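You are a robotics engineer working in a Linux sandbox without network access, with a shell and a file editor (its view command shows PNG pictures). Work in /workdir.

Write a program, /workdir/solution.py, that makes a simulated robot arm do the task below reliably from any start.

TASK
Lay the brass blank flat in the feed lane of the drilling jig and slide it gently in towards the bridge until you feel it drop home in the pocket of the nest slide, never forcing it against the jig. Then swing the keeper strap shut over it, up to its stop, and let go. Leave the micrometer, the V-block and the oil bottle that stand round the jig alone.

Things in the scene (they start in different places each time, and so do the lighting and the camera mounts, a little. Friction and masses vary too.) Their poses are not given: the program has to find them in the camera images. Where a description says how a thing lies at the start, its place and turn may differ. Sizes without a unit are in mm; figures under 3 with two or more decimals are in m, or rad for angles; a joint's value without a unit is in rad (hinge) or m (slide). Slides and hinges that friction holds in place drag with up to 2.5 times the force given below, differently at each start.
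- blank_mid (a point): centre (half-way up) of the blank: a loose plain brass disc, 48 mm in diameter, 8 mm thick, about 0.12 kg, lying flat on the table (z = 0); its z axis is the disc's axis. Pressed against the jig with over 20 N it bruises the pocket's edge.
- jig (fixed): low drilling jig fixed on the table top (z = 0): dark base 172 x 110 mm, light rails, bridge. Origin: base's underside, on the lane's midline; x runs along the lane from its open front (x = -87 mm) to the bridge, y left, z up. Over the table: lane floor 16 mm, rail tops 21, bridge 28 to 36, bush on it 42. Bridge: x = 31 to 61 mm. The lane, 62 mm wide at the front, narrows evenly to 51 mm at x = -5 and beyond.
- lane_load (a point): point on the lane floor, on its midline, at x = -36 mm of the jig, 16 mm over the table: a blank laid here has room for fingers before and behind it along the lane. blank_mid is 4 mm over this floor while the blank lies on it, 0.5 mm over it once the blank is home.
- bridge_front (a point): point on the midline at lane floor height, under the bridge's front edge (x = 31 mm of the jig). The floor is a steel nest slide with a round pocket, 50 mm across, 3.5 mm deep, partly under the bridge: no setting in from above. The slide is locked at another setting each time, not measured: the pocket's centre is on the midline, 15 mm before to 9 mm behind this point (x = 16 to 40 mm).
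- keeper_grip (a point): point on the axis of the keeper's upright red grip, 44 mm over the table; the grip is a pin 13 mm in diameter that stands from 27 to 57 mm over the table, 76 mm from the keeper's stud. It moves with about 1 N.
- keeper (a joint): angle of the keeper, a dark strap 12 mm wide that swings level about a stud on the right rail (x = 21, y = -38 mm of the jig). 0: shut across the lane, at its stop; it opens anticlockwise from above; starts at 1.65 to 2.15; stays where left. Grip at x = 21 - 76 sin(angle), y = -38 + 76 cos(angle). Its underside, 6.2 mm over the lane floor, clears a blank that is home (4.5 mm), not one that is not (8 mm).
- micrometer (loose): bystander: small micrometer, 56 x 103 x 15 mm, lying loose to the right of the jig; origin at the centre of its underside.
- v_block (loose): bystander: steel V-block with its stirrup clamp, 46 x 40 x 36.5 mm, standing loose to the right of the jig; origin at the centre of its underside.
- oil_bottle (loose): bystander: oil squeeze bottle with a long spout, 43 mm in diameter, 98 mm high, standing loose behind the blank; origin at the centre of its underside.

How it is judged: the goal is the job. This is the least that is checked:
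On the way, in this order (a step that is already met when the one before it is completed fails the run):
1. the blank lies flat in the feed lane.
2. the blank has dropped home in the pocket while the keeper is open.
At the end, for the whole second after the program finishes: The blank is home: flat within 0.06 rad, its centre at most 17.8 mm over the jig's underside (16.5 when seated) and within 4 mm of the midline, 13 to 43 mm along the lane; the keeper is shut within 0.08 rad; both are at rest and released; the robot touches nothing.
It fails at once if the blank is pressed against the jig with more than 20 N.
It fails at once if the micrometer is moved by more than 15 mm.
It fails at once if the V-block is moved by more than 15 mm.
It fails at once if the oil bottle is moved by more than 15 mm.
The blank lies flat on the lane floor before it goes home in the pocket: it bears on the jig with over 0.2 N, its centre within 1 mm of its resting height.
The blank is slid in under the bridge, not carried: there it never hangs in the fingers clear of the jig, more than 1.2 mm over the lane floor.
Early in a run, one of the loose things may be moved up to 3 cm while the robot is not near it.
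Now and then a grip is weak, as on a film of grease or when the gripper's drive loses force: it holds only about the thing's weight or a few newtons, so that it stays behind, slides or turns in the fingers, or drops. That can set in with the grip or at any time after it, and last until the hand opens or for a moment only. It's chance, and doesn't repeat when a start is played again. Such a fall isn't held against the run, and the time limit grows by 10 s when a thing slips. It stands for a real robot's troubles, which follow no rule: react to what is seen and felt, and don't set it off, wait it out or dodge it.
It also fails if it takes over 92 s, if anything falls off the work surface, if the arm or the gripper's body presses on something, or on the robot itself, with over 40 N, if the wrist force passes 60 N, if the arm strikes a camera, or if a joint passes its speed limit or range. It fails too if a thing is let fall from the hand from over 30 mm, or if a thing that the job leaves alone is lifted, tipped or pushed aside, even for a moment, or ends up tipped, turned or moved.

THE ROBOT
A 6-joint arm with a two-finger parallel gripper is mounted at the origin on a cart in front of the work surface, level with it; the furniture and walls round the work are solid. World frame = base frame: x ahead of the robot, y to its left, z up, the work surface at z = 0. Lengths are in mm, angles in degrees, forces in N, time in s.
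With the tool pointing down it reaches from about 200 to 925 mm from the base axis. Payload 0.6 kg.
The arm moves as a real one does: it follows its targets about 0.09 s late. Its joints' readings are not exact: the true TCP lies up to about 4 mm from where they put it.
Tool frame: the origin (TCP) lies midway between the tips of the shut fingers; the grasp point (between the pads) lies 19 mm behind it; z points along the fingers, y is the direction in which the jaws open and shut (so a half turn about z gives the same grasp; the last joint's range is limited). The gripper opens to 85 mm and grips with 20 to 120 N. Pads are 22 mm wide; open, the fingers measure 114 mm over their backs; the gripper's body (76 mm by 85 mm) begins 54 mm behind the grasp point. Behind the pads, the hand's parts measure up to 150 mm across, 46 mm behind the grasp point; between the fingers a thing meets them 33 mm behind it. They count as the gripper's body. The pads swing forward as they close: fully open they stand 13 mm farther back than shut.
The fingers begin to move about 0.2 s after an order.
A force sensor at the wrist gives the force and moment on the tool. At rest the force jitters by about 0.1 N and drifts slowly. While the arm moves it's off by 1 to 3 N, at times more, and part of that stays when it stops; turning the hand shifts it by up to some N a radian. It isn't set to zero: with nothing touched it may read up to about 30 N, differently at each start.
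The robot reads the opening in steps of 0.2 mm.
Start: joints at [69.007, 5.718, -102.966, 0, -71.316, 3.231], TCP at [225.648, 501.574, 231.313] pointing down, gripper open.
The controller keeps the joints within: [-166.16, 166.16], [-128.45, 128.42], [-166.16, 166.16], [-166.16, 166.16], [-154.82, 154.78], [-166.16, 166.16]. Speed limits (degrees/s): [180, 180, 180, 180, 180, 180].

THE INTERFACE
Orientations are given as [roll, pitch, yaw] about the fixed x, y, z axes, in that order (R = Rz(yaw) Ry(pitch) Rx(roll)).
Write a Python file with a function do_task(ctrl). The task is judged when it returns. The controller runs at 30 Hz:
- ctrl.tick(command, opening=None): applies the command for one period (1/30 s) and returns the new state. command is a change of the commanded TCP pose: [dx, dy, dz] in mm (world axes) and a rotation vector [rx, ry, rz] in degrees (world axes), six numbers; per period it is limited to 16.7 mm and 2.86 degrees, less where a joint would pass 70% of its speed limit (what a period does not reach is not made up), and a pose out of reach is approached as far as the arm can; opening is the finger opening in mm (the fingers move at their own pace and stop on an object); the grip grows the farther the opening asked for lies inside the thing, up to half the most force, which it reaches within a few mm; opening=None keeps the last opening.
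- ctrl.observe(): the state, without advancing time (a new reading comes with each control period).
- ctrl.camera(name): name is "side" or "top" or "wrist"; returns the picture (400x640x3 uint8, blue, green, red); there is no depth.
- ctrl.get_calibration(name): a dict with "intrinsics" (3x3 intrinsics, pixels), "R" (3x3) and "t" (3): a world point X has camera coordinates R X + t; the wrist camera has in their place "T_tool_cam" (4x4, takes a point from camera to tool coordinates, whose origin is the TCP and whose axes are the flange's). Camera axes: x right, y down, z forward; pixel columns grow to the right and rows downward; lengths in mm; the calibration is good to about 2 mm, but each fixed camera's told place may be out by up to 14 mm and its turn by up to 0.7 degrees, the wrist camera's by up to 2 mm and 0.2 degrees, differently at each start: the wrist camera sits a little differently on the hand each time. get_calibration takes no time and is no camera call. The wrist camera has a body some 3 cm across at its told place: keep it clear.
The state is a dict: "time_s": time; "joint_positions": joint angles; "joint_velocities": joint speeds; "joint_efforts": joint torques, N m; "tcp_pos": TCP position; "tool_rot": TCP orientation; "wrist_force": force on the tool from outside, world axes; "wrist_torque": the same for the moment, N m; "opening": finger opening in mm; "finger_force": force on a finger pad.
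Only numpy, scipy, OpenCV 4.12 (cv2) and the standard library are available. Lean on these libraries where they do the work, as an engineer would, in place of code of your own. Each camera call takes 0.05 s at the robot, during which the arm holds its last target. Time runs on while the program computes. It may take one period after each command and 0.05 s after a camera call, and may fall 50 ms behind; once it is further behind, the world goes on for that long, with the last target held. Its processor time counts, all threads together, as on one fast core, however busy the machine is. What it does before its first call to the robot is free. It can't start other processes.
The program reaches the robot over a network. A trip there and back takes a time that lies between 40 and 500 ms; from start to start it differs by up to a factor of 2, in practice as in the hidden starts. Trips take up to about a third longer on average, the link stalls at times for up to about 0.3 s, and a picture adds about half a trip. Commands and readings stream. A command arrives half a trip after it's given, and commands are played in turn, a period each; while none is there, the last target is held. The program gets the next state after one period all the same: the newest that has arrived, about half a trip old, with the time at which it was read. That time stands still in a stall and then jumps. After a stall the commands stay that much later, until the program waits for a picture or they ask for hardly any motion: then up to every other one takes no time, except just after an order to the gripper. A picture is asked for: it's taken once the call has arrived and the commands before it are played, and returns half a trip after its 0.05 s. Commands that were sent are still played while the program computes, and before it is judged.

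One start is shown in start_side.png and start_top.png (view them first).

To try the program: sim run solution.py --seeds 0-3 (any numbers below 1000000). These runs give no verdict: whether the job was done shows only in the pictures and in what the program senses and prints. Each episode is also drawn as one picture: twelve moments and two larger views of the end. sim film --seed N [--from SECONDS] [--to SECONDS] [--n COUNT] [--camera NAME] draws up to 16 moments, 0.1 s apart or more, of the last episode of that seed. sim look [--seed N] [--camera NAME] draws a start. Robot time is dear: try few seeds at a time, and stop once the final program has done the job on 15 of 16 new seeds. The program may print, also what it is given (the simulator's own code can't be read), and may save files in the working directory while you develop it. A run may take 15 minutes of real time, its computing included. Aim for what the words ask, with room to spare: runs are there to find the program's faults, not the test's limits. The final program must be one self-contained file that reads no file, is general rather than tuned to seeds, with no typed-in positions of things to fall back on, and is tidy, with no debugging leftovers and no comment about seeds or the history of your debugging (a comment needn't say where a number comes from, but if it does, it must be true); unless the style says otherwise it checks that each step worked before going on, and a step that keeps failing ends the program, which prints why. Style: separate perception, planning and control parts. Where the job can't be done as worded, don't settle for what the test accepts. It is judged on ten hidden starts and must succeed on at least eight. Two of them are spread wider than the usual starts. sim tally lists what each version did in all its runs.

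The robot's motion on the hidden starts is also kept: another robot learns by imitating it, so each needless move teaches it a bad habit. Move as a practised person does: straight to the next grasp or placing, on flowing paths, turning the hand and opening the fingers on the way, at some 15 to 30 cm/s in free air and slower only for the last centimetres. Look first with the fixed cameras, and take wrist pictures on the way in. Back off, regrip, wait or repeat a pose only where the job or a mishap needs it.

View /workdir/start_side.png

View /workdir/start_top.png

```bash
cd /workdir; ls -la; sim --help; sim run --help; sim look --help; sim film --help; nproc; python3 -V
```

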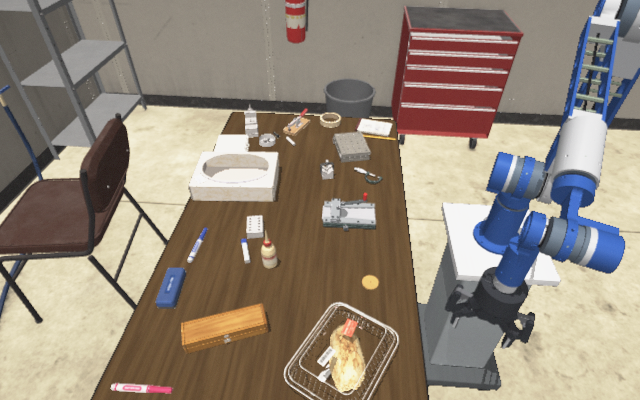

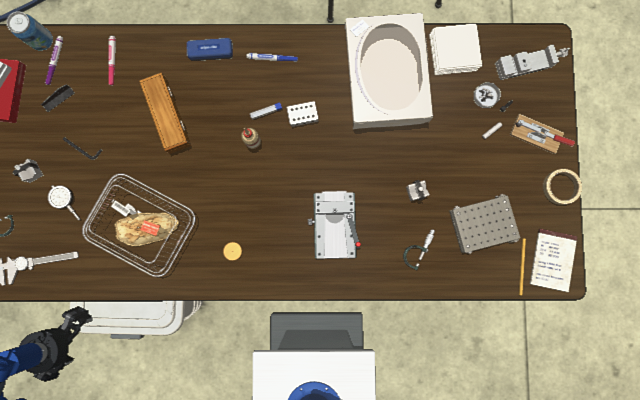

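```text
total 756
drwxr-xr-x  3 agent agent   4096 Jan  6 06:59 .
drwxr-xr-x 23 root  root    4096 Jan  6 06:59 ..
drwxr-xr-x  2 agent agent   4096 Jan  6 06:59 pics
-rw-r--r--  1 agent agent 391427 Jan  1  1970 start_side.png
-rw-r--r--  1 agent agent 365097 Jan  1  1970 start_top.png
usage: sim [-h] {run,look,film,tally} ...

positional arguments:
  {run,look,film,tally}

options:
  -h, --help            show this help message and exit
usage: sim run [-h] [--seeds SEEDS] [--film] program

positional arguments:
  program

options:
  -h, --help     show this help message and exit
  --seeds SEEDS
  --film
usage: sim look [-h] [--seed SEED] [--camera CAMERA]

options:
  -h, --help       show this help message and exit
  --seed SEED
  --camera CAMERA
usage: sim film [-h] [--seed SEED] [--from START] [--to STOP] [--n N]
                [--camera CAMERA]

options:
  -h, --help       show this help message and exit
  --seed SEED
  --from START
  --to STOP
  --n N
  --camera CAMERA
4
Python 3.13.15
```

```bash
cd /workdir; for s in 0 1 2 3 4 5; do sim look --seed $s --camera top; done; sim look --seed 0 --camera wrist; sim look --seed 0; ls -la pics; sim tally
```

```text
picture: /workdir/pics/look_1.png
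picture: /workdir/pics/look_2.png
picture: /workdir/pics/look_3.png
picture: /workdir/pics/look_4.png
picture: /workdir/pics/look_5.png
picture: /workdir/pics/look_6.png
picture: /workdir/pics/look_7.png
picture: /workdir/pics/look_8.png
total 2992
drwxr-xr-x 2 agent agent   4096 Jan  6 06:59 .
drwxr-xr-x 3 agent agent   4096 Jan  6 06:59 ..
-rw-r--r-- 1 agent agent 374516 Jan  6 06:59 look_1.png
-rw-r--r-- 1 agent agent 370189 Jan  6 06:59 look_2.png
-rw-r--r-- 1 agent agent 376148 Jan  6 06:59 look_3.png
-rw-r--r-- 1 agent agent 373189 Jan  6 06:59 look_4.png
-rw-r--r-- 1 agent agent 368045 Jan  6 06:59 look_5.png
-rw-r--r-- 1 agent agent 370780 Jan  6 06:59 look_6.png
-rw-r--r-- 1 agent agent 419021 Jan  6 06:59 look_7.png
-rw-r--r-- 1 agent agent 385990 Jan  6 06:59 look_8.png
no runs yet
```

```bash
cd /workdir; python3 -c "
import cv2,numpy as np
im=[cv2.imread(f'pics/look_{i}.png') for i in range(1,9)]
print([i.shape for i in im])
cv2.imwrite('m.png',np.vstack([np.hstack(im[i:i+2]) for i in range(0,8,2)]))"
```

View /workdir/m.png

```text
[(400, 640, 3), (400, 640, 3), (400, 640, 3), (400, 640, 3), (400, 640, 3), (400, 640, 3), (400, 640, 3), (400, 640, 3)]
```

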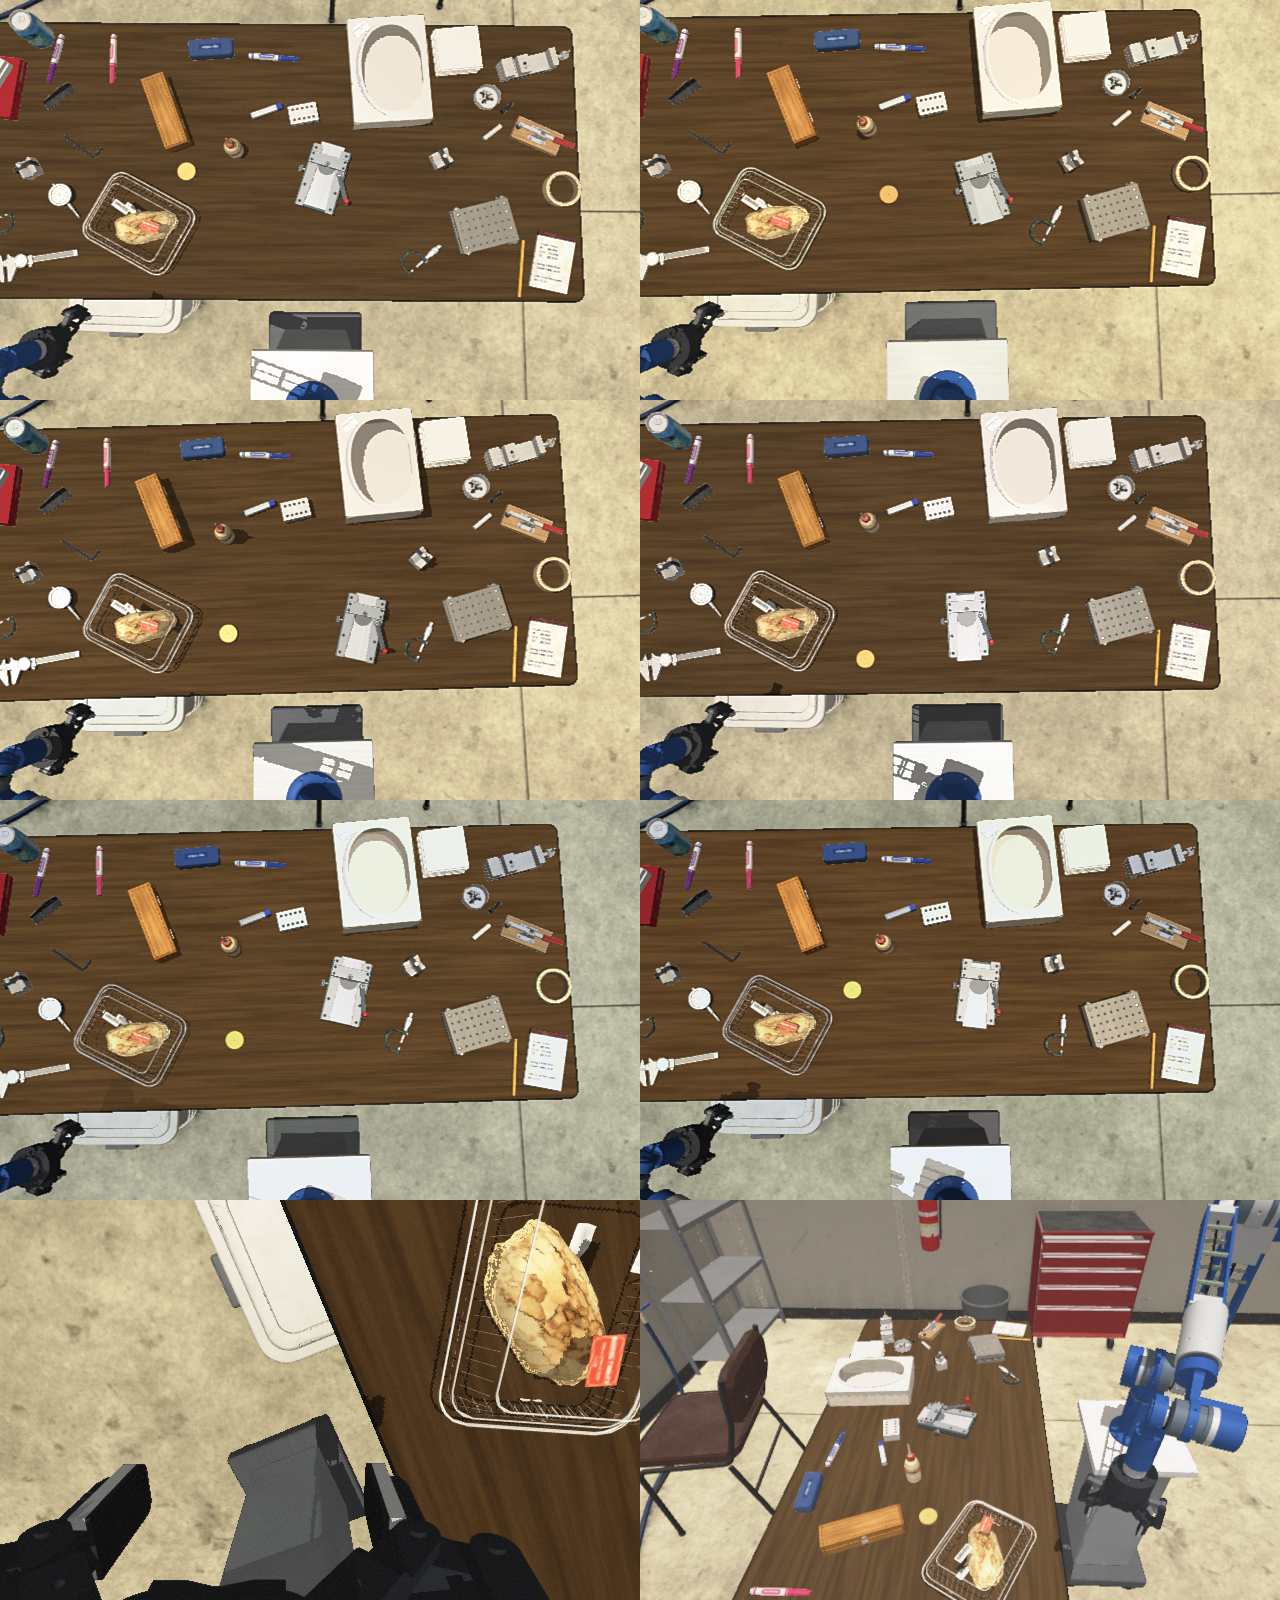

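```bash
cd /workdir; mkdir -p d; cat > p0.py <<'E'
import numpy as np, cv2, pickle
def do_task(ctrl):
    np.set_printoptions(precision=3,suppress=True)
    print(ctrl.observe())
    for n in ("top","side","wrist"):
        print(n,ctrl.get_calibration(n))
        cv2.imwrite(f"d/p0_{n}.png",ctrl.camera(n)); print(ctrl.observe()['time_s'])
    for i in range(10): print(ctrl.tick([0]*6)['time_s'])
E
sim run p0.py --seeds 0; python3 -c "
import cv2
a=cv2.imread('d/p0_top.png')[120:240,160:400];b=cv2.imread('d/p0_side.png')[170:330,240:380]
cv2.imwrite('m.png',cv2.resize(a,None,fx=5,fy=5,interpolation=cv2.INTER_CUBIC))"
```

View /workdir/m.png

```text
seed 0: ran (3.08 s)
  peaks (forces smoothed over 0.04 s; joint_speed as a share of its limit): {'wrist_N': 0.02, 'joint_speed': 0.0}
  printed:
    {'time_s': 0.0, 'joint_positions': array([  69.007,    5.748, -103.041,    0.004,  -71.318,    3.23 ]), 'joint_velocities': array([ 0.07 , -0.046, -0.105, -0.078, -0.196,  0.013]), 'joint_efforts': array([  0.011, -17.081,  13.955,  -0.467,   0.   ,   0.005]), 'tcp_pos': array([225.405, 500.981, 230.365]), 'tool_rot': array([179.998,   0.107,  65.775]), 'wrist_force': array([  4.594,   8.956, -15.009]), 'wrist_torque': array([ 0.218, -0.269, -0.093]), 'finger_force': 0.0, 'opening': 85.32900000000001}
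    top {'intrinsics': array([[508.27 ,   0.   , 322.291],
           [  0.   , 508.27 , 195.486],
           [  0.   ,   0.   ,   1.   ]]), 'R': array([[-0.003, -1.   ,  0.001],
           [-0.995,  0.003, -0.102],
           [ 0.102, -0.001, -0.995]]), 't': array([ -22.13 ,  562.783, 1318.694])}
    0.2667
    side {'intrinsics': array([[402.895,   0.   , 326.784],
           [  0.   , 402.895, 201.226],
           [  0.   ,   0.   ,   1.   ]]), 'R': array([[-0.999, -0.052, -0.004],
           [-0.031,  0.653, -0.757],
           [ 0.042, -0.756, -0.653]]), 't': array([ 531.129,   88.367, 1299.679])}
    0.7167
    wrist {'intrinsics': array([[367.026,   0.   , 311.44 ],
           [  0.   , 367.026, 194.537],
           [  0.   ,   0.   ,   1.   ]]), 'T_tool_cam': array([[   0.001,   -0.955,   -0.297,   76.327],
           [   1.   ,    0.001,   -0.   ,   21.504],
           [   0.001,   -0.297,    0.955, -142.293],
           [   0.   ,    0.   ,    0.   ,    1.   ]])}
    1.1583
    1.1917
    1.2083
    1.2417
    1.275
    1.3667
    1.4
    1.425
    1.4583
    1.4917
    1.5333
seed 0 drawn, picture: /workdir/pics/film_1_0.png
1 run
```

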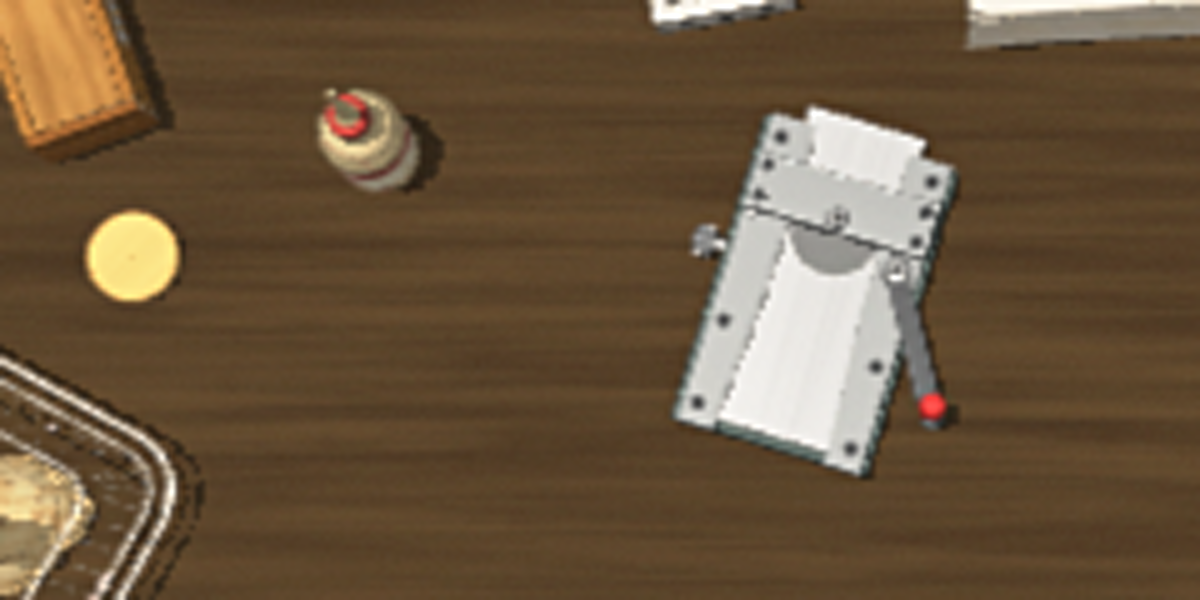

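```bash
cd /workdir; cat > p1.py <<'E'
import numpy as np, cv2, pickle
from scipy.spatial.transform import Rotation as Ro
def do_task(ctrl):
    np.set_printoptions(precision=2,suppress=True)
    cal={n:ctrl.get_calibration(n) for n in ("top","side","wrist")}
    c=cal['top']
    def back(u,v,z):
        o=-c['R'].T@c['t']; d=c['R'].T@np.linalg.solve(c['intrinsics'],[u,v,1]); return o+d*(z-o[2])/d[2]
    B=back(186.2,171,8); J=back(322,183,16); print(B,J)
    s=ctrl.observe(); cur=np.r_[s['tcp_pos'],s['tool_rot'][2]]
    log=[];pics=[]
    def tick(n,op=None):
        nonlocal cur
        d=n-cur; s=ctrl.tick([*d[:3],0,0,d[3]],op); cur=n.copy(); log.append((cur.copy(),s)); return s
    def go(p,T,op=None):
        a=cur.copy();p=np.array(p,float);N=int(T*30)
        for i in range(1,N+1):
            u=i/N; tick(a+(p-a)*(10*u**3-15*u**4+6*u**5),op)
    def pic(n):
        for i in range(12): tick(cur)
        im=ctrl.camera('wrist'); s=tick(cur); pics.append((n,im,s,cur.copy())); cv2.imwrite(f'd/p1_{n}.png',im)
    def touch(thr=6):
        for i in range(15): s=tick(cur)
        f0=s['wrist_force']
        for i in range(300):
            s=tick(cur+[0,0,-3/30,0])
            if s['wrist_force'][2]-f0[2]>thr: break
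        for i in range(25): s=tick(cur)
        print('touch',cur,s['tcp_pos'],s['wrist_force']-f0,s['opening'])
    go([B[0],B[1],100,66],2.0); pic('b0')
    go([B[0],B[1],35,66],1.0,64); pic('b1')
    go([B[0]-50,B[1]-50,30,66],1.0,64)
    go([B[0]-50,B[1]-50,4,66],1.0,64); touch()
    go([B[0]-50,B[1]-50,30,66],1.0,48); go([B[0]-50,B[1]-50,7,66],1.0,48); touch()
    go([B[0]-50,B[1]-50,30,66],1.0,0); go([B[0]-50,B[1]-50,9,66],1.0,0); touch()
    go([B[0]-50,B[1]-50,120,66],1.0,48)
    go([J[0]-20,J[1],120,75],1.5); pic('j0')
    go([J[0]-20,J[1],70,75],1.); pic('j1')
    go([J[0]-20,J[1],70,75],1.,0); pic('j2')
    go([J[0]-20,J[1],90,0],1.5,30); pic('j3')
    go([J[0]-20,J[1],90,-100],2,85); pic('j4')
    pickle.dump((cal,log,pics),open('d/p1.pkl','wb'))
E
sim run p1.py --seeds 0; python3 -c "
import cv2,numpy as np
im=[cv2.imread(f'd/p1_{i}.png') for i in 'b0 b1 j0 j1 j2 j3 j4 j4'.split()]
cv2.imwrite('m.png',np.vstack([np.hstack(im[i:i+2]) for i in range(0,8,2)]))"
```

View /workdir/m.png

```text
seed 0: ran (37.89 s)
  peaks (forces smoothed over 0.04 s; joint_speed as a share of its limit): {'wrist_N': 17.43, 'joint_speed': 0.45}
  printed:
    [632.49 344.06   8.  ] [597.71 -23.14  16.  ]
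    touch [582.49 294.06  -5.4   66.  ] [582.77 294.71  -2.76] [-3.99 -2.32 10.98] 63.95399999999999
    touch [582.49 294.06  -2.2   66.  ] [582.82 294.65   0.61] [-4.44 -1.41 12.07] 48.051
    touch [582.49 294.06   0.5   66.  ] [582.79 294.76   3.3 ] [-3.79 -1.56 11.95] 0.0
seed 0 drawn, picture: /workdir/pics/film_2_0.png
1 run
```

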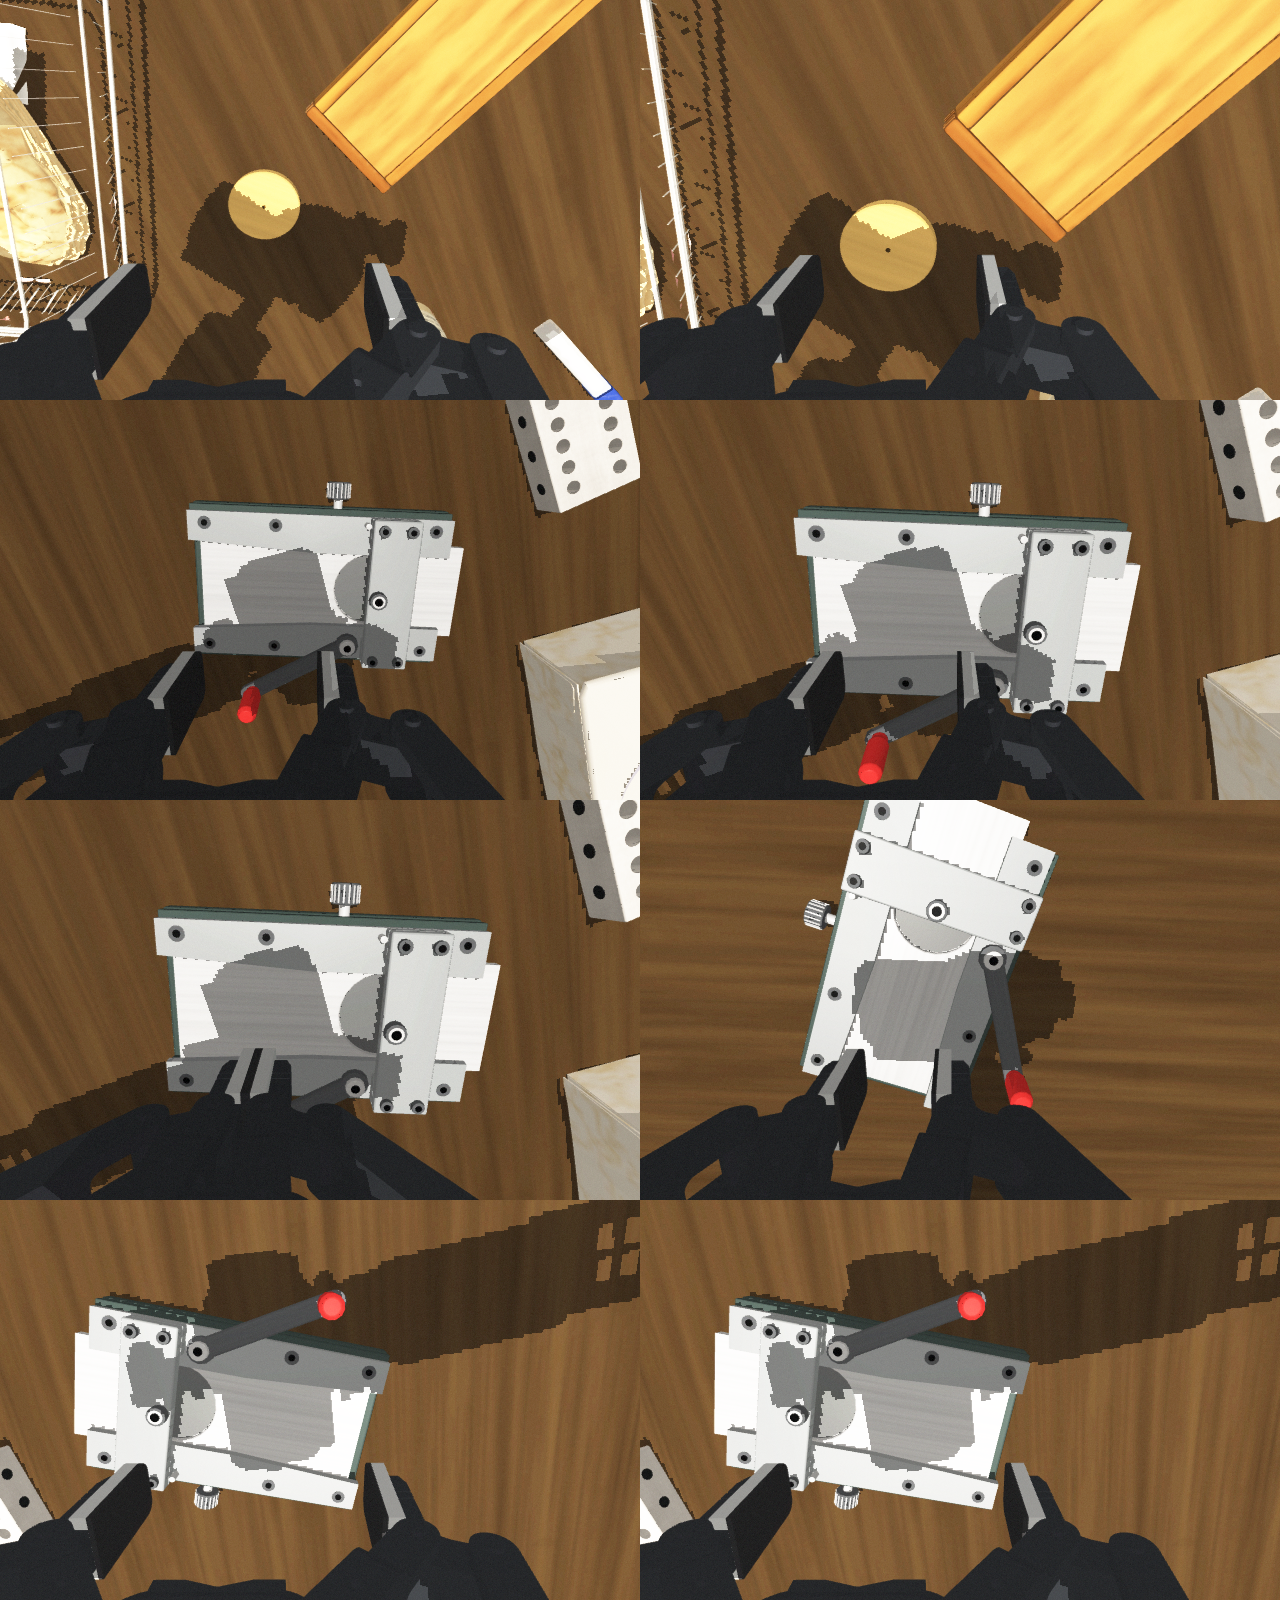

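```bash
cd /workdir; cat > a.py <<'E'
import pickle,numpy as np,cv2
np.set_printoptions(precision=2,suppress=True,linewidth=200)
cal,log,pics=pickle.load(open('d/p1.pkl','rb'))
for i,(c,s) in enumerate(log):
    if i<75 and i%4==0 or (170<i<330 and i%3==0) : print(i,s['time_s'],c,s['tcp_pos']-c[:3],s['tool_rot'],s['wrist_force'],s['opening'])
for n,im,s,c in pics: print(n,c,s['tcp_pos']-c[:3],s['tool_rot'],s['wrist_force'])
cv2.imwrite('m.png',cv2.resize(pics[3][1][60:400,130:520],None,fx=3.5,fy=3.5,interpolation=cv2.INTER_CUBIC))
E
python3 a.py; python3 -c "import matplotlib"
```

View /workdir/m.png

```text
0 0.0 [225.42 500.97 230.36  65.78] [-0.02  0.01  0.01] [180.     0.11  65.78] [  4.59   8.96 -15.01] 85.32900000000001
4 0.0167 [227.48 500.18 229.7   65.78] [-2.08  0.79  0.64] [180.     0.11  65.77] [  4.65   8.96 -15.01] 85.32900000000001
8 0.175 [236.24 496.8  226.9   65.78] [-10.84   4.17   3.45] [180.     0.11  65.78] [  4.61   9.01 -15.  ] 85.32900000000001
12 0.2667 [254.52 489.76 221.04  65.79] [-29.12  11.21   9.31] [180.     0.11  65.77] [  4.57   8.92 -15.06] 85.32900000000001
16 0.4167 [283.11 478.74 211.89  65.81] [-54.92  21.55  18.33] [-180.      0.02   65.85] [  3.58   9.04 -14.87] 85.32900000000001
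20 0.5417 [321.14 464.08 199.71  65.83] [-83.5   33.21  28.24] [-179.99   -0.07   65.89] [  3.64   9.36 -15.94] 85.32900000000001
24 0.6917 [366.51 446.59 185.18  65.85] [-106.28   41.91   35.35] [-180.     -0.05   65.89] [  2.99   9.74 -14.95] 85.32900000000001
28 0.825 [416.24 427.42 169.25  65.88] [-125.41   48.86   41.06] [-180.     -0.     65.89] [  2.83   8.67 -14.61] 85.32900000000001
32 0.9833 [466.86 407.91 153.04  65.91] [-130.08   50.03   41.98] [-179.98    0.07   65.86] [  2.71   8.33 -16.23] 85.32900000000001
36 1.1 [514.82 389.42 137.68  65.94] [-137.99   53.2    44.75] [-179.99    0.04   65.89] [  4.38   9.04 -15.25] 85.32900000000001
40 1.2 [556.85 373.22 124.22  65.96] [-142.55   54.84   46.14] [-179.98    0.06   65.86] [  5.62  10.32 -15.46] 85.32900000000001
44 1.3833 [590.35 360.31 113.49  65.98] [-106.82   40.71   34.44] [-179.96    0.09   65.83] [  5.49  10.75 -14.69] 85.32900000000001
48 1.5167 [613.8  351.27 105.99  65.99] [-83.91  31.58  26.87] [-179.94    0.1    65.81] [  5.66  10.22 -15.55] 85.32900000000001
52 1.625 [627.11 346.14 101.72  66.  ] [-64.51  23.86  20.44] [-179.93    0.11   65.8 ] [  5.19   9.9  -13.93] 85.32900000000001
56 1.7417 [632.02 344.24 100.15  66.  ] [-40.68  14.53  12.61] [-179.93    0.1    65.79] [  5.27   9.17 -15.03] 85.32900000000001
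60 1.9 [632.49 344.06 100.    66.  ] [-14.69   4.58   4.27] [-179.94    0.09   65.82] [  5.48   8.59 -15.27] 85.32900000000001
64 2.05 [632.49 344.06 100.    66.  ] [-2.75  0.86  1.24] [-179.97    0.04   65.91] [  5.49   9.01 -15.1 ] 85.32900000000001
68 2.1417 [632.49 344.06 100.    66.  ] [-0.42  0.49  0.9 ] [-179.99    0.01   65.97] [  4.5    9.21 -15.15] 85.32900000000001
72 2.7917 [632.49 344.06 100.    66.  ] [0.14 0.79 1.1 ] [180.    -0.01  66.02] [  4.51   9.16 -15.26] 85.32900000000001
171 6.5583 [582.49 294.06   4.5   66.  ] [ 0.44  0.61 15.  ] [179.98  -0.02  66.  ] [  3.59   8.17 -15.09] 63.95399999999999
174 6.6667 [582.49 294.06   4.01  66.  ] [0.23 0.47 9.98] [-180.      0.01   66.  ] [  5.21   8.89 -15.11] 63.95399999999999
177 6.7583 [582.49 294.06   4.    66.  ] [0.15 0.43 5.97] [-179.99    0.03   66.  ] [  4.43   8.85 -14.93] 63.95399999999999
180 6.8583 [582.49 294.06   4.    66.  ] [0.13 0.41 2.82] [-179.98    0.03   66.  ] [  4.67   8.88 -14.82] 63.95399999999999
183 6.9667 [582.49 294.06   4.    66.  ] [0.17 0.44 1.16] [-179.99    0.02   66.  ] [  4.41   8.99 -15.03] 63.95399999999999
186 7.0667 [582.49 294.06   4.    66.  ] [0.26 0.49 0.9 ] [-180.      0.01   66.  ] [  4.44   9.02 -14.88] 63.95399999999999
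189 7.1083 [582.49 294.06   4.    66.  ] [0.27 0.5  0.89] [-180.      0.01   66.  ] [  4.37   9.12 -15.01] 63.95399999999999
192 7.25 [582.49 294.06   3.8   66.  ] [0.26 0.51 1.09] [180.     0.01  66.  ] [  4.41   9.06 -15.02] 63.95399999999999
195 7.3667 [582.49 294.06   3.5   66.  ] [0.28 0.5  1.39] [180.     0.01  66.  ] [  4.44   9.12 -15.01] 63.95399999999999
198 7.4667 [582.49 294.06   3.2   66.  ] [0.28 0.5  1.7 ] [180.     0.01  66.  ] [  4.46   9.   -14.93] 63.95399999999999
201 7.5583 [582.49 294.06   2.9   66.  ] [0.32 0.52 2.  ] [179.99   0.    66.  ] [  4.55   9.06 -15.  ] 63.95399999999999
204 7.6417 [582.49 294.06   2.6   66.  ] [0.41 0.58 2.29] [179.98  -0.02  66.  ] [  4.49   9.06 -14.97] 63.95399999999999
207 7.7417 [582.49 294.06   2.3   66.  ] [0.45 0.6  2.38] [179.98  -0.02  66.  ] [  4.48   9.16 -14.96] 63.95399999999999
210 7.8167 [582.49 294.06   2.    66.  ] [0.41 0.58 2.43] [179.98  -0.02  66.  ] [  4.6   9.3 -15. ] 63.95399999999999
213 7.95 [582.49 294.06   1.7   66.  ] [0.31 0.53 2.07] [179.99  -0.    66.  ] [  4.55   9.15 -14.95] 63.95399999999999
216 8.0667 [582.49 294.06   1.4   66.  ] [0.29 0.52 1.95] [180.   0.  66.] [  4.51   9.21 -14.96] 63.95399999999999
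219 8.1583 [582.49 294.06   1.1   66.  ] [0.28 0.5  2.03] [180.   0.  66.] [  4.5    9.05 -14.91] 63.95399999999999
222 8.2667 [582.49 294.06   0.8   66.  ] [0.31 0.53 2.05] [179.99  -0.    66.  ] [  4.62   9.12 -14.95] 63.95399999999999
225 8.3667 [582.49 294.06   0.5   66.  ] [0.29 0.52 1.96] [180.   0.  66.] [  4.46   8.82 -14.94] 63.95399999999999
228 8.4583 [582.49 294.06   0.2   66.  ] [0.28 0.51 1.99] [180.   0.  66.] [  4.46   9.08 -14.81] 63.95399999999999
231 8.5667 [582.49 294.06  -0.1   66.  ] [0.31 0.51 1.93] [179.99   0.    66.  ] [  4.67   9.03 -15.03] 63.95399999999999
234 8.6667 [582.49 294.06  -0.4   66.  ] [0.26 0.5  1.98] [180.     0.01  66.  ] [  4.51   8.87 -15.  ] 63.95399999999999
237 8.7667 [582.49 294.06  -0.7   66.  ] [0.31 0.53 2.04] [179.99  -0.    66.  ] [  4.76   9.04 -14.99] 63.95399999999999
240 8.85 [582.49 294.06  -1.    66.  ] [0.3  0.5  2.02] [179.99   0.    66.  ] [  4.43   9.1  -15.14] 63.95399999999999
243 8.9417 [582.49 294.06  -1.3   66.  ] [0.27 0.5  2.05] [180.     0.01  66.  ] [  4.47   8.94 -15.  ] 63.95399999999999
246 9.0583 [582.49 294.06  -1.6   66.  ] [0.29 0.52 2.06] [180.   0.  66.] [  4.36   8.94 -14.92] 63.95399999999999
249 9.1667 [582.49 294.06  -1.9   66.  ] [0.28 0.52 2.07] [180.   0.  66.] [  4.52   8.95 -14.96] 63.95399999999999
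252 9.25 [582.49 294.06  -2.2   66.  ] [0.29 0.51 2.18] [180.   0.  66.] [  4.46   8.97 -14.85] 63.95399999999999
255 9.325 [582.49 294.06  -2.5   66.  ] [0.32 0.53 2.18] [179.99  -0.    66.  ] [  4.61   9.03 -14.88] 63.95399999999999
258 9.45 [582.49 294.06  -2.8   66.  ] [0.24 0.53 1.95] [-180.    0.   66.] [  4.53   9.02 -14.85] 63.95399999999999
261 9.5417 [582.49 294.06  -3.1   66.  ] [0.26 0.53 1.98] [-180.      0.     65.99] [  4.61   9.   -15.15] 63.95399999999999
264 9.65 [582.49 294.06  -3.4   66.  ] [0.28 0.54 1.99] [-180.   -0.   66.] [  4.63   8.79 -14.87] 63.95399999999999
267 9.7583 [582.49 294.06  -3.7   66.  ] [0.27 0.53 1.94] [-180.     -0.     65.99] [  4.6    8.86 -14.94] 63.95399999999999
270 9.8583 [582.49 294.06  -4.    66.  ] [0.24 0.59 1.93] [-180.   -0.   66.] [  4.36   8.88 -14.94] 63.95399999999999
273 9.9667 [582.49 294.06  -4.3   66.  ] [0.21 0.63 1.9 ] [-180.   -0.   66.] [  4.25   8.94 -15.07] 63.95399999999999
276 10.0667 [582.49 294.06  -4.6   66.  ] [0.23 0.64 1.94] [-180.     -0.     66.01] [  4.15   8.7  -13.6 ] 63.95399999999999
279 10.1417 [582.49 294.06  -4.9   66.  ] [0.23 0.64 2.22] [-180.   -0.   66.] [  3.94   8.68 -13.07] 63.95399999999999
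282 10.2583 [582.49 294.06  -5.2   66.  ] [0.26 0.66 2.5 ] [180.    -0.    66.01] [  3.03   8.13 -10.74] 63.95399999999999
285 10.3583 [582.49 294.06  -5.4   66.  ] [0.27 0.64 2.67] [-180.    0.   66.] [ 2.2   7.5  -7.77] 63.95399999999999
288 10.4667 [582.49 294.06  -5.4   66.  ] [0.28 0.65 2.67] [-180.   -0.   66.] [ 1.63  7.32 -6.22] 63.95399999999999
291 10.5667 [582.49 294.06  -5.4   66.  ] [0.28 0.66 2.65] [-180.    0.   66.] [ 0.94  6.89 -4.76] 63.95399999999999
294 10.6667 [582.49 294.06  -5.4   66.  ] [0.27 0.65 2.64] [-180.    0.   66.] [ 0.71  6.82 -3.95] 63.95399999999999
297 10.7583 [582.49 294.06  -5.4   66.  ] [0.29 0.65 2.65] [-180.    0.   66.] [ 0.61  6.7  -3.94] 63.95399999999999
300 10.85 [582.49 294.06  -5.4   66.  ] [0.28 0.65 2.64] [-180.    0.   66.] [ 0.58  6.78 -3.93] 63.95399999999999
303 10.9667 [582.49 294.06  -5.4   66.  ] [0.28 0.66 2.64] [-180.      0.     66.01] [ 0.56  6.78 -3.84] 63.95399999999999
306 11.0583 [582.49 294.06  -5.4   66.  ] [0.27 0.64 2.64] [-180.    0.   66.] [ 0.64  6.65 -3.91] 63.95399999999999
309 11.1583 [582.49 294.06  -5.4   66.  ] [0.27 0.65 2.64] [-180.    0.   66.] [ 0.51  6.75 -3.87] 63.95399999999999
312 11.2083 [582.49 294.06  -5.1   66.  ] [0.27 0.65 2.33] [-180.    0.   66.] [ 0.6   6.78 -3.91] 63.95399999999999
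315 11.2917 [582.49 294.06  -3.35  66.  ] [0.28 0.65 0.6 ] [-180.    0.   66.] [ 0.57  6.75 -3.93] 63.95399999999999
318 11.4083 [582.49 294.06   0.37  66.  ] [ 0.29  0.65 -3.12] [-180.    0.   66.] [ 0.63  6.67 -3.88] 63.95399999999999
321 11.5417 [582.49 294.06   5.84  66.  ] [ 0.28  0.65 -8.59] [180.     0.    66.01] [ 0.58  6.75 -3.92] 63.95399999999999
324 11.65 [582.49 294.06  12.3   66.  ] [  0.27   0.64 -15.07] [-180.    0.   66.] [ 0.94  7.   -4.16] 63.95399999999999
327 11.75 [582.49 294.06  18.76  66.  ] [  1.22   1.24 -18.89] [179.93  -0.07  66.02] [ 1.83  8.21 -1.66] 52.32600000000001
b0 [632.49 344.06 100.    66.  ] [0.14 0.79 1.1 ] [180.    -0.01  66.02] [  4.51   9.16 -15.26]
b1 [632.49 344.06  35.    66.  ] [0.22 0.55 0.81] [-179.99    0.01   66.  ] [  4.5    9.04 -15.03]
j0 [577.71 -23.14 120.    75.  ] [0.19 0.72 1.02] [179.99   0.    75.02] [  3.2    9.09 -15.  ]
j1 [577.71 -23.14  70.    75.  ] [0.21 0.55 0.85] [-179.99    0.01   75.01] [  3.4    9.17 -14.94]
j2 [577.71 -23.14  70.    75.  ] [0.21 0.59 0.85] [-179.99    0.     75.  ] [  3.33   9.16 -14.89]
j3 [577.71 -23.14  90.     0.  ] [0.2  0.59 0.89] [-180.      0.      1.59] [ 10.7    3.61 -14.83]
j4 [ 577.71  -23.14   90.   -100.  ] [0.26 0.58 1.  ] [-179.99    0.    -96.27] [  4.09  -6.19 -14.83]
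Traceback (most recent call last):
  File "<string>", line 1, in <module>
    import matplotlib
ModuleNotFoundError: No module named 'matplotlib'
```

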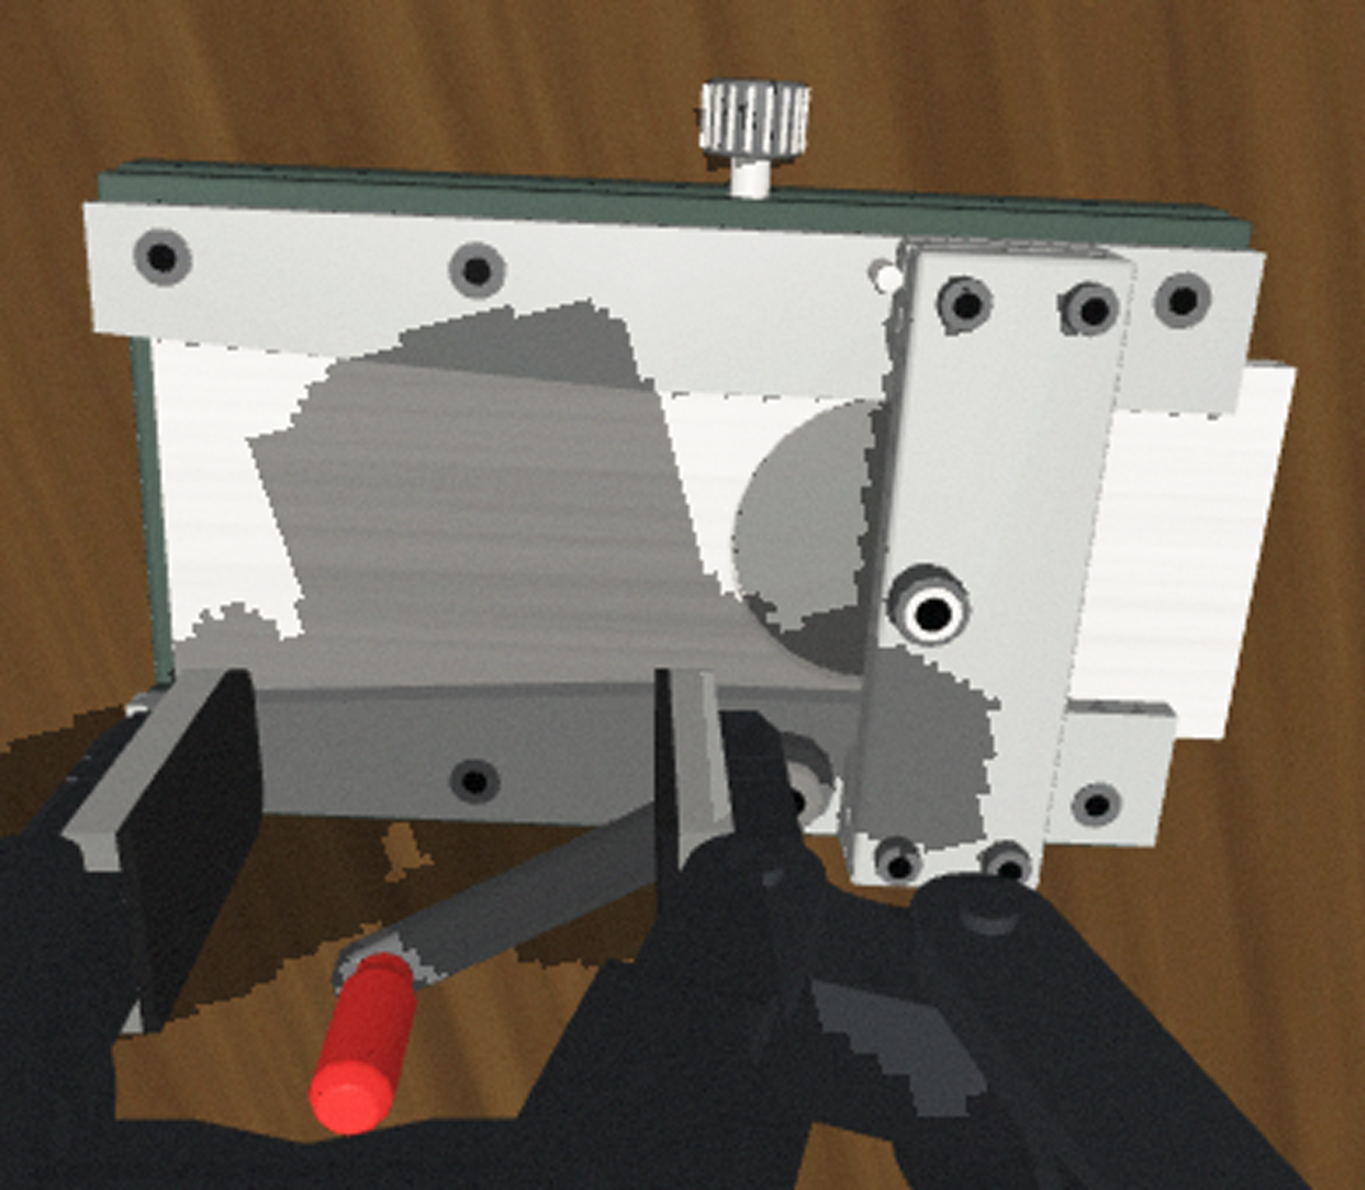

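```bash
cd /workdir; cat > a.py <<'E'
import pickle,numpy as np,cv2
from scipy.spatial.transform import Rotation as Ro
from scipy.optimize import least_squares
np.set_printoptions(precision=2,suppress=True,linewidth=200)
cal,log,pics=pickle.load(open('d/p1.pkl','rb'))
K=cal['wrist']['intrinsics'];T=cal['wrist']['T_tool_cam']
def dots(im):
    g=im.max(2).astype(np.float32)
    bg=cv2.morphologyEx(g,cv2.MORPH_CLOSE,cv2.getStructuringElement(cv2.MORPH_ELLIPSE,(13,13)))
    m=((g<0.5*bg)&(g<45)&(bg>40)).astype(np.uint8)
    n,l,st,c=cv2.connectedComponentsWithStats(m)
    return [(c[i],st[i,4]) for i in range(1,n) if 8<=st[i,4]<=130 and max(st[i,2:4])<1.6*min(st[i,2:4]) and st[i,4]>0.6*st[i,2]*st[i,3]]
def cam(s):
    R=Ro.from_euler('xyz',s['tool_rot'],degrees=True).as_matrix()
    return R@T[:3,:3], R@T[:3,3]+s['tcp_pos']
def proj(s,X):
    R,o=cam(s); p=(X-o)@R@K.T; return p[...,:2]/p[...,2:]
def back(s,u,z):
    R,o=cam(s); d=R@np.linalg.solve(K,[*u,1]); return o+d*(z-o[2])/d[2]
seed=[(204,122,21),(276,125,21),(436,132,21),(209,243,21),(274,246,21),(419,251,21),(385,132,40),(413,133,40),(372,263,40),(398,263,40),(379,202,42),(347,248,30)]
D=[np.array([c for c,a in dots(p[1])]) for p in pics[2:]]
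print([len(d) for d in D])
P=[]
for u,v,z in seed:
    X=back(pics[2][2],(u,v),z+3)
    for gate in (14,6,3):
        ob=[]
        for p,d in zip(pics[2:],D):
            e=np.linalg.norm(d-proj(p[2],X),axis=1)
            if e.min()<gate: ob.append((p[2],d[e.argmin()]))
        r=least_squares(lambda X:np.concatenate([proj(s,X)-u for s,u in ob]),X,loss='soft_l1'); X=r.x
    print(X,len(ob),np.abs(r.fun).max()); P.append(X)
P=np.array(P)
ax=(P[2]-P[0]+P[5]-P[3]);a=np.arctan2(ax[1],ax[0]);print(np.degrees(a))
R=Ro.from_euler('z',a).as_matrix()
Q=(P-P[6:10].mean(0)*[1,1,0])@R+[46,0,0];print(Q)
E
python3 a.py
```

```text
[15, 13, 13, 8, 14]
[545.7   38.67  27.19] 5 0.4961185238468886
[589.04  25.14  27.01] 5 0.5917583097202055
[686.95  -5.38  27.87] 4 1.3312953527519795
[520.62 -41.64  26.56] 3 0.6436142201399662
[564.03 -55.14  26.62] 4 0.5241654513524168
[662.26 -85.79  26.81] 5 1.2040579485534124
[652.81   6.2   45.64] 4 0.5442394872921454
[668.83   1.1   45.27] 3 0.58204688520172
[627.46 -76.12  44.81] 5 0.8007465494110875
[643.53 -81.06  44.78] 5 0.9020192975547445
[639.84 -34.84  48.03] 4 1.2116467939229665
[613.55 -65.93  36.71] 4 0.62349618093549
-17.316959613140178
[[-74.48  42.2   27.19]
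 [-29.07  42.17  27.01]
 [ 73.49  42.18  27.87]
 [-74.51 -41.95  26.56]
 [-29.05 -41.91  26.62]
 [ 73.85 -41.93  26.81]
 [ 37.44  43.08  45.64]
 [ 54.25  42.98  45.27]
 [ 37.74 -43.06  44.81]
 [ 54.56 -42.99  44.78]
 [ 37.28   0.04  48.03]
 [ 21.44 -37.47  36.71]]
```

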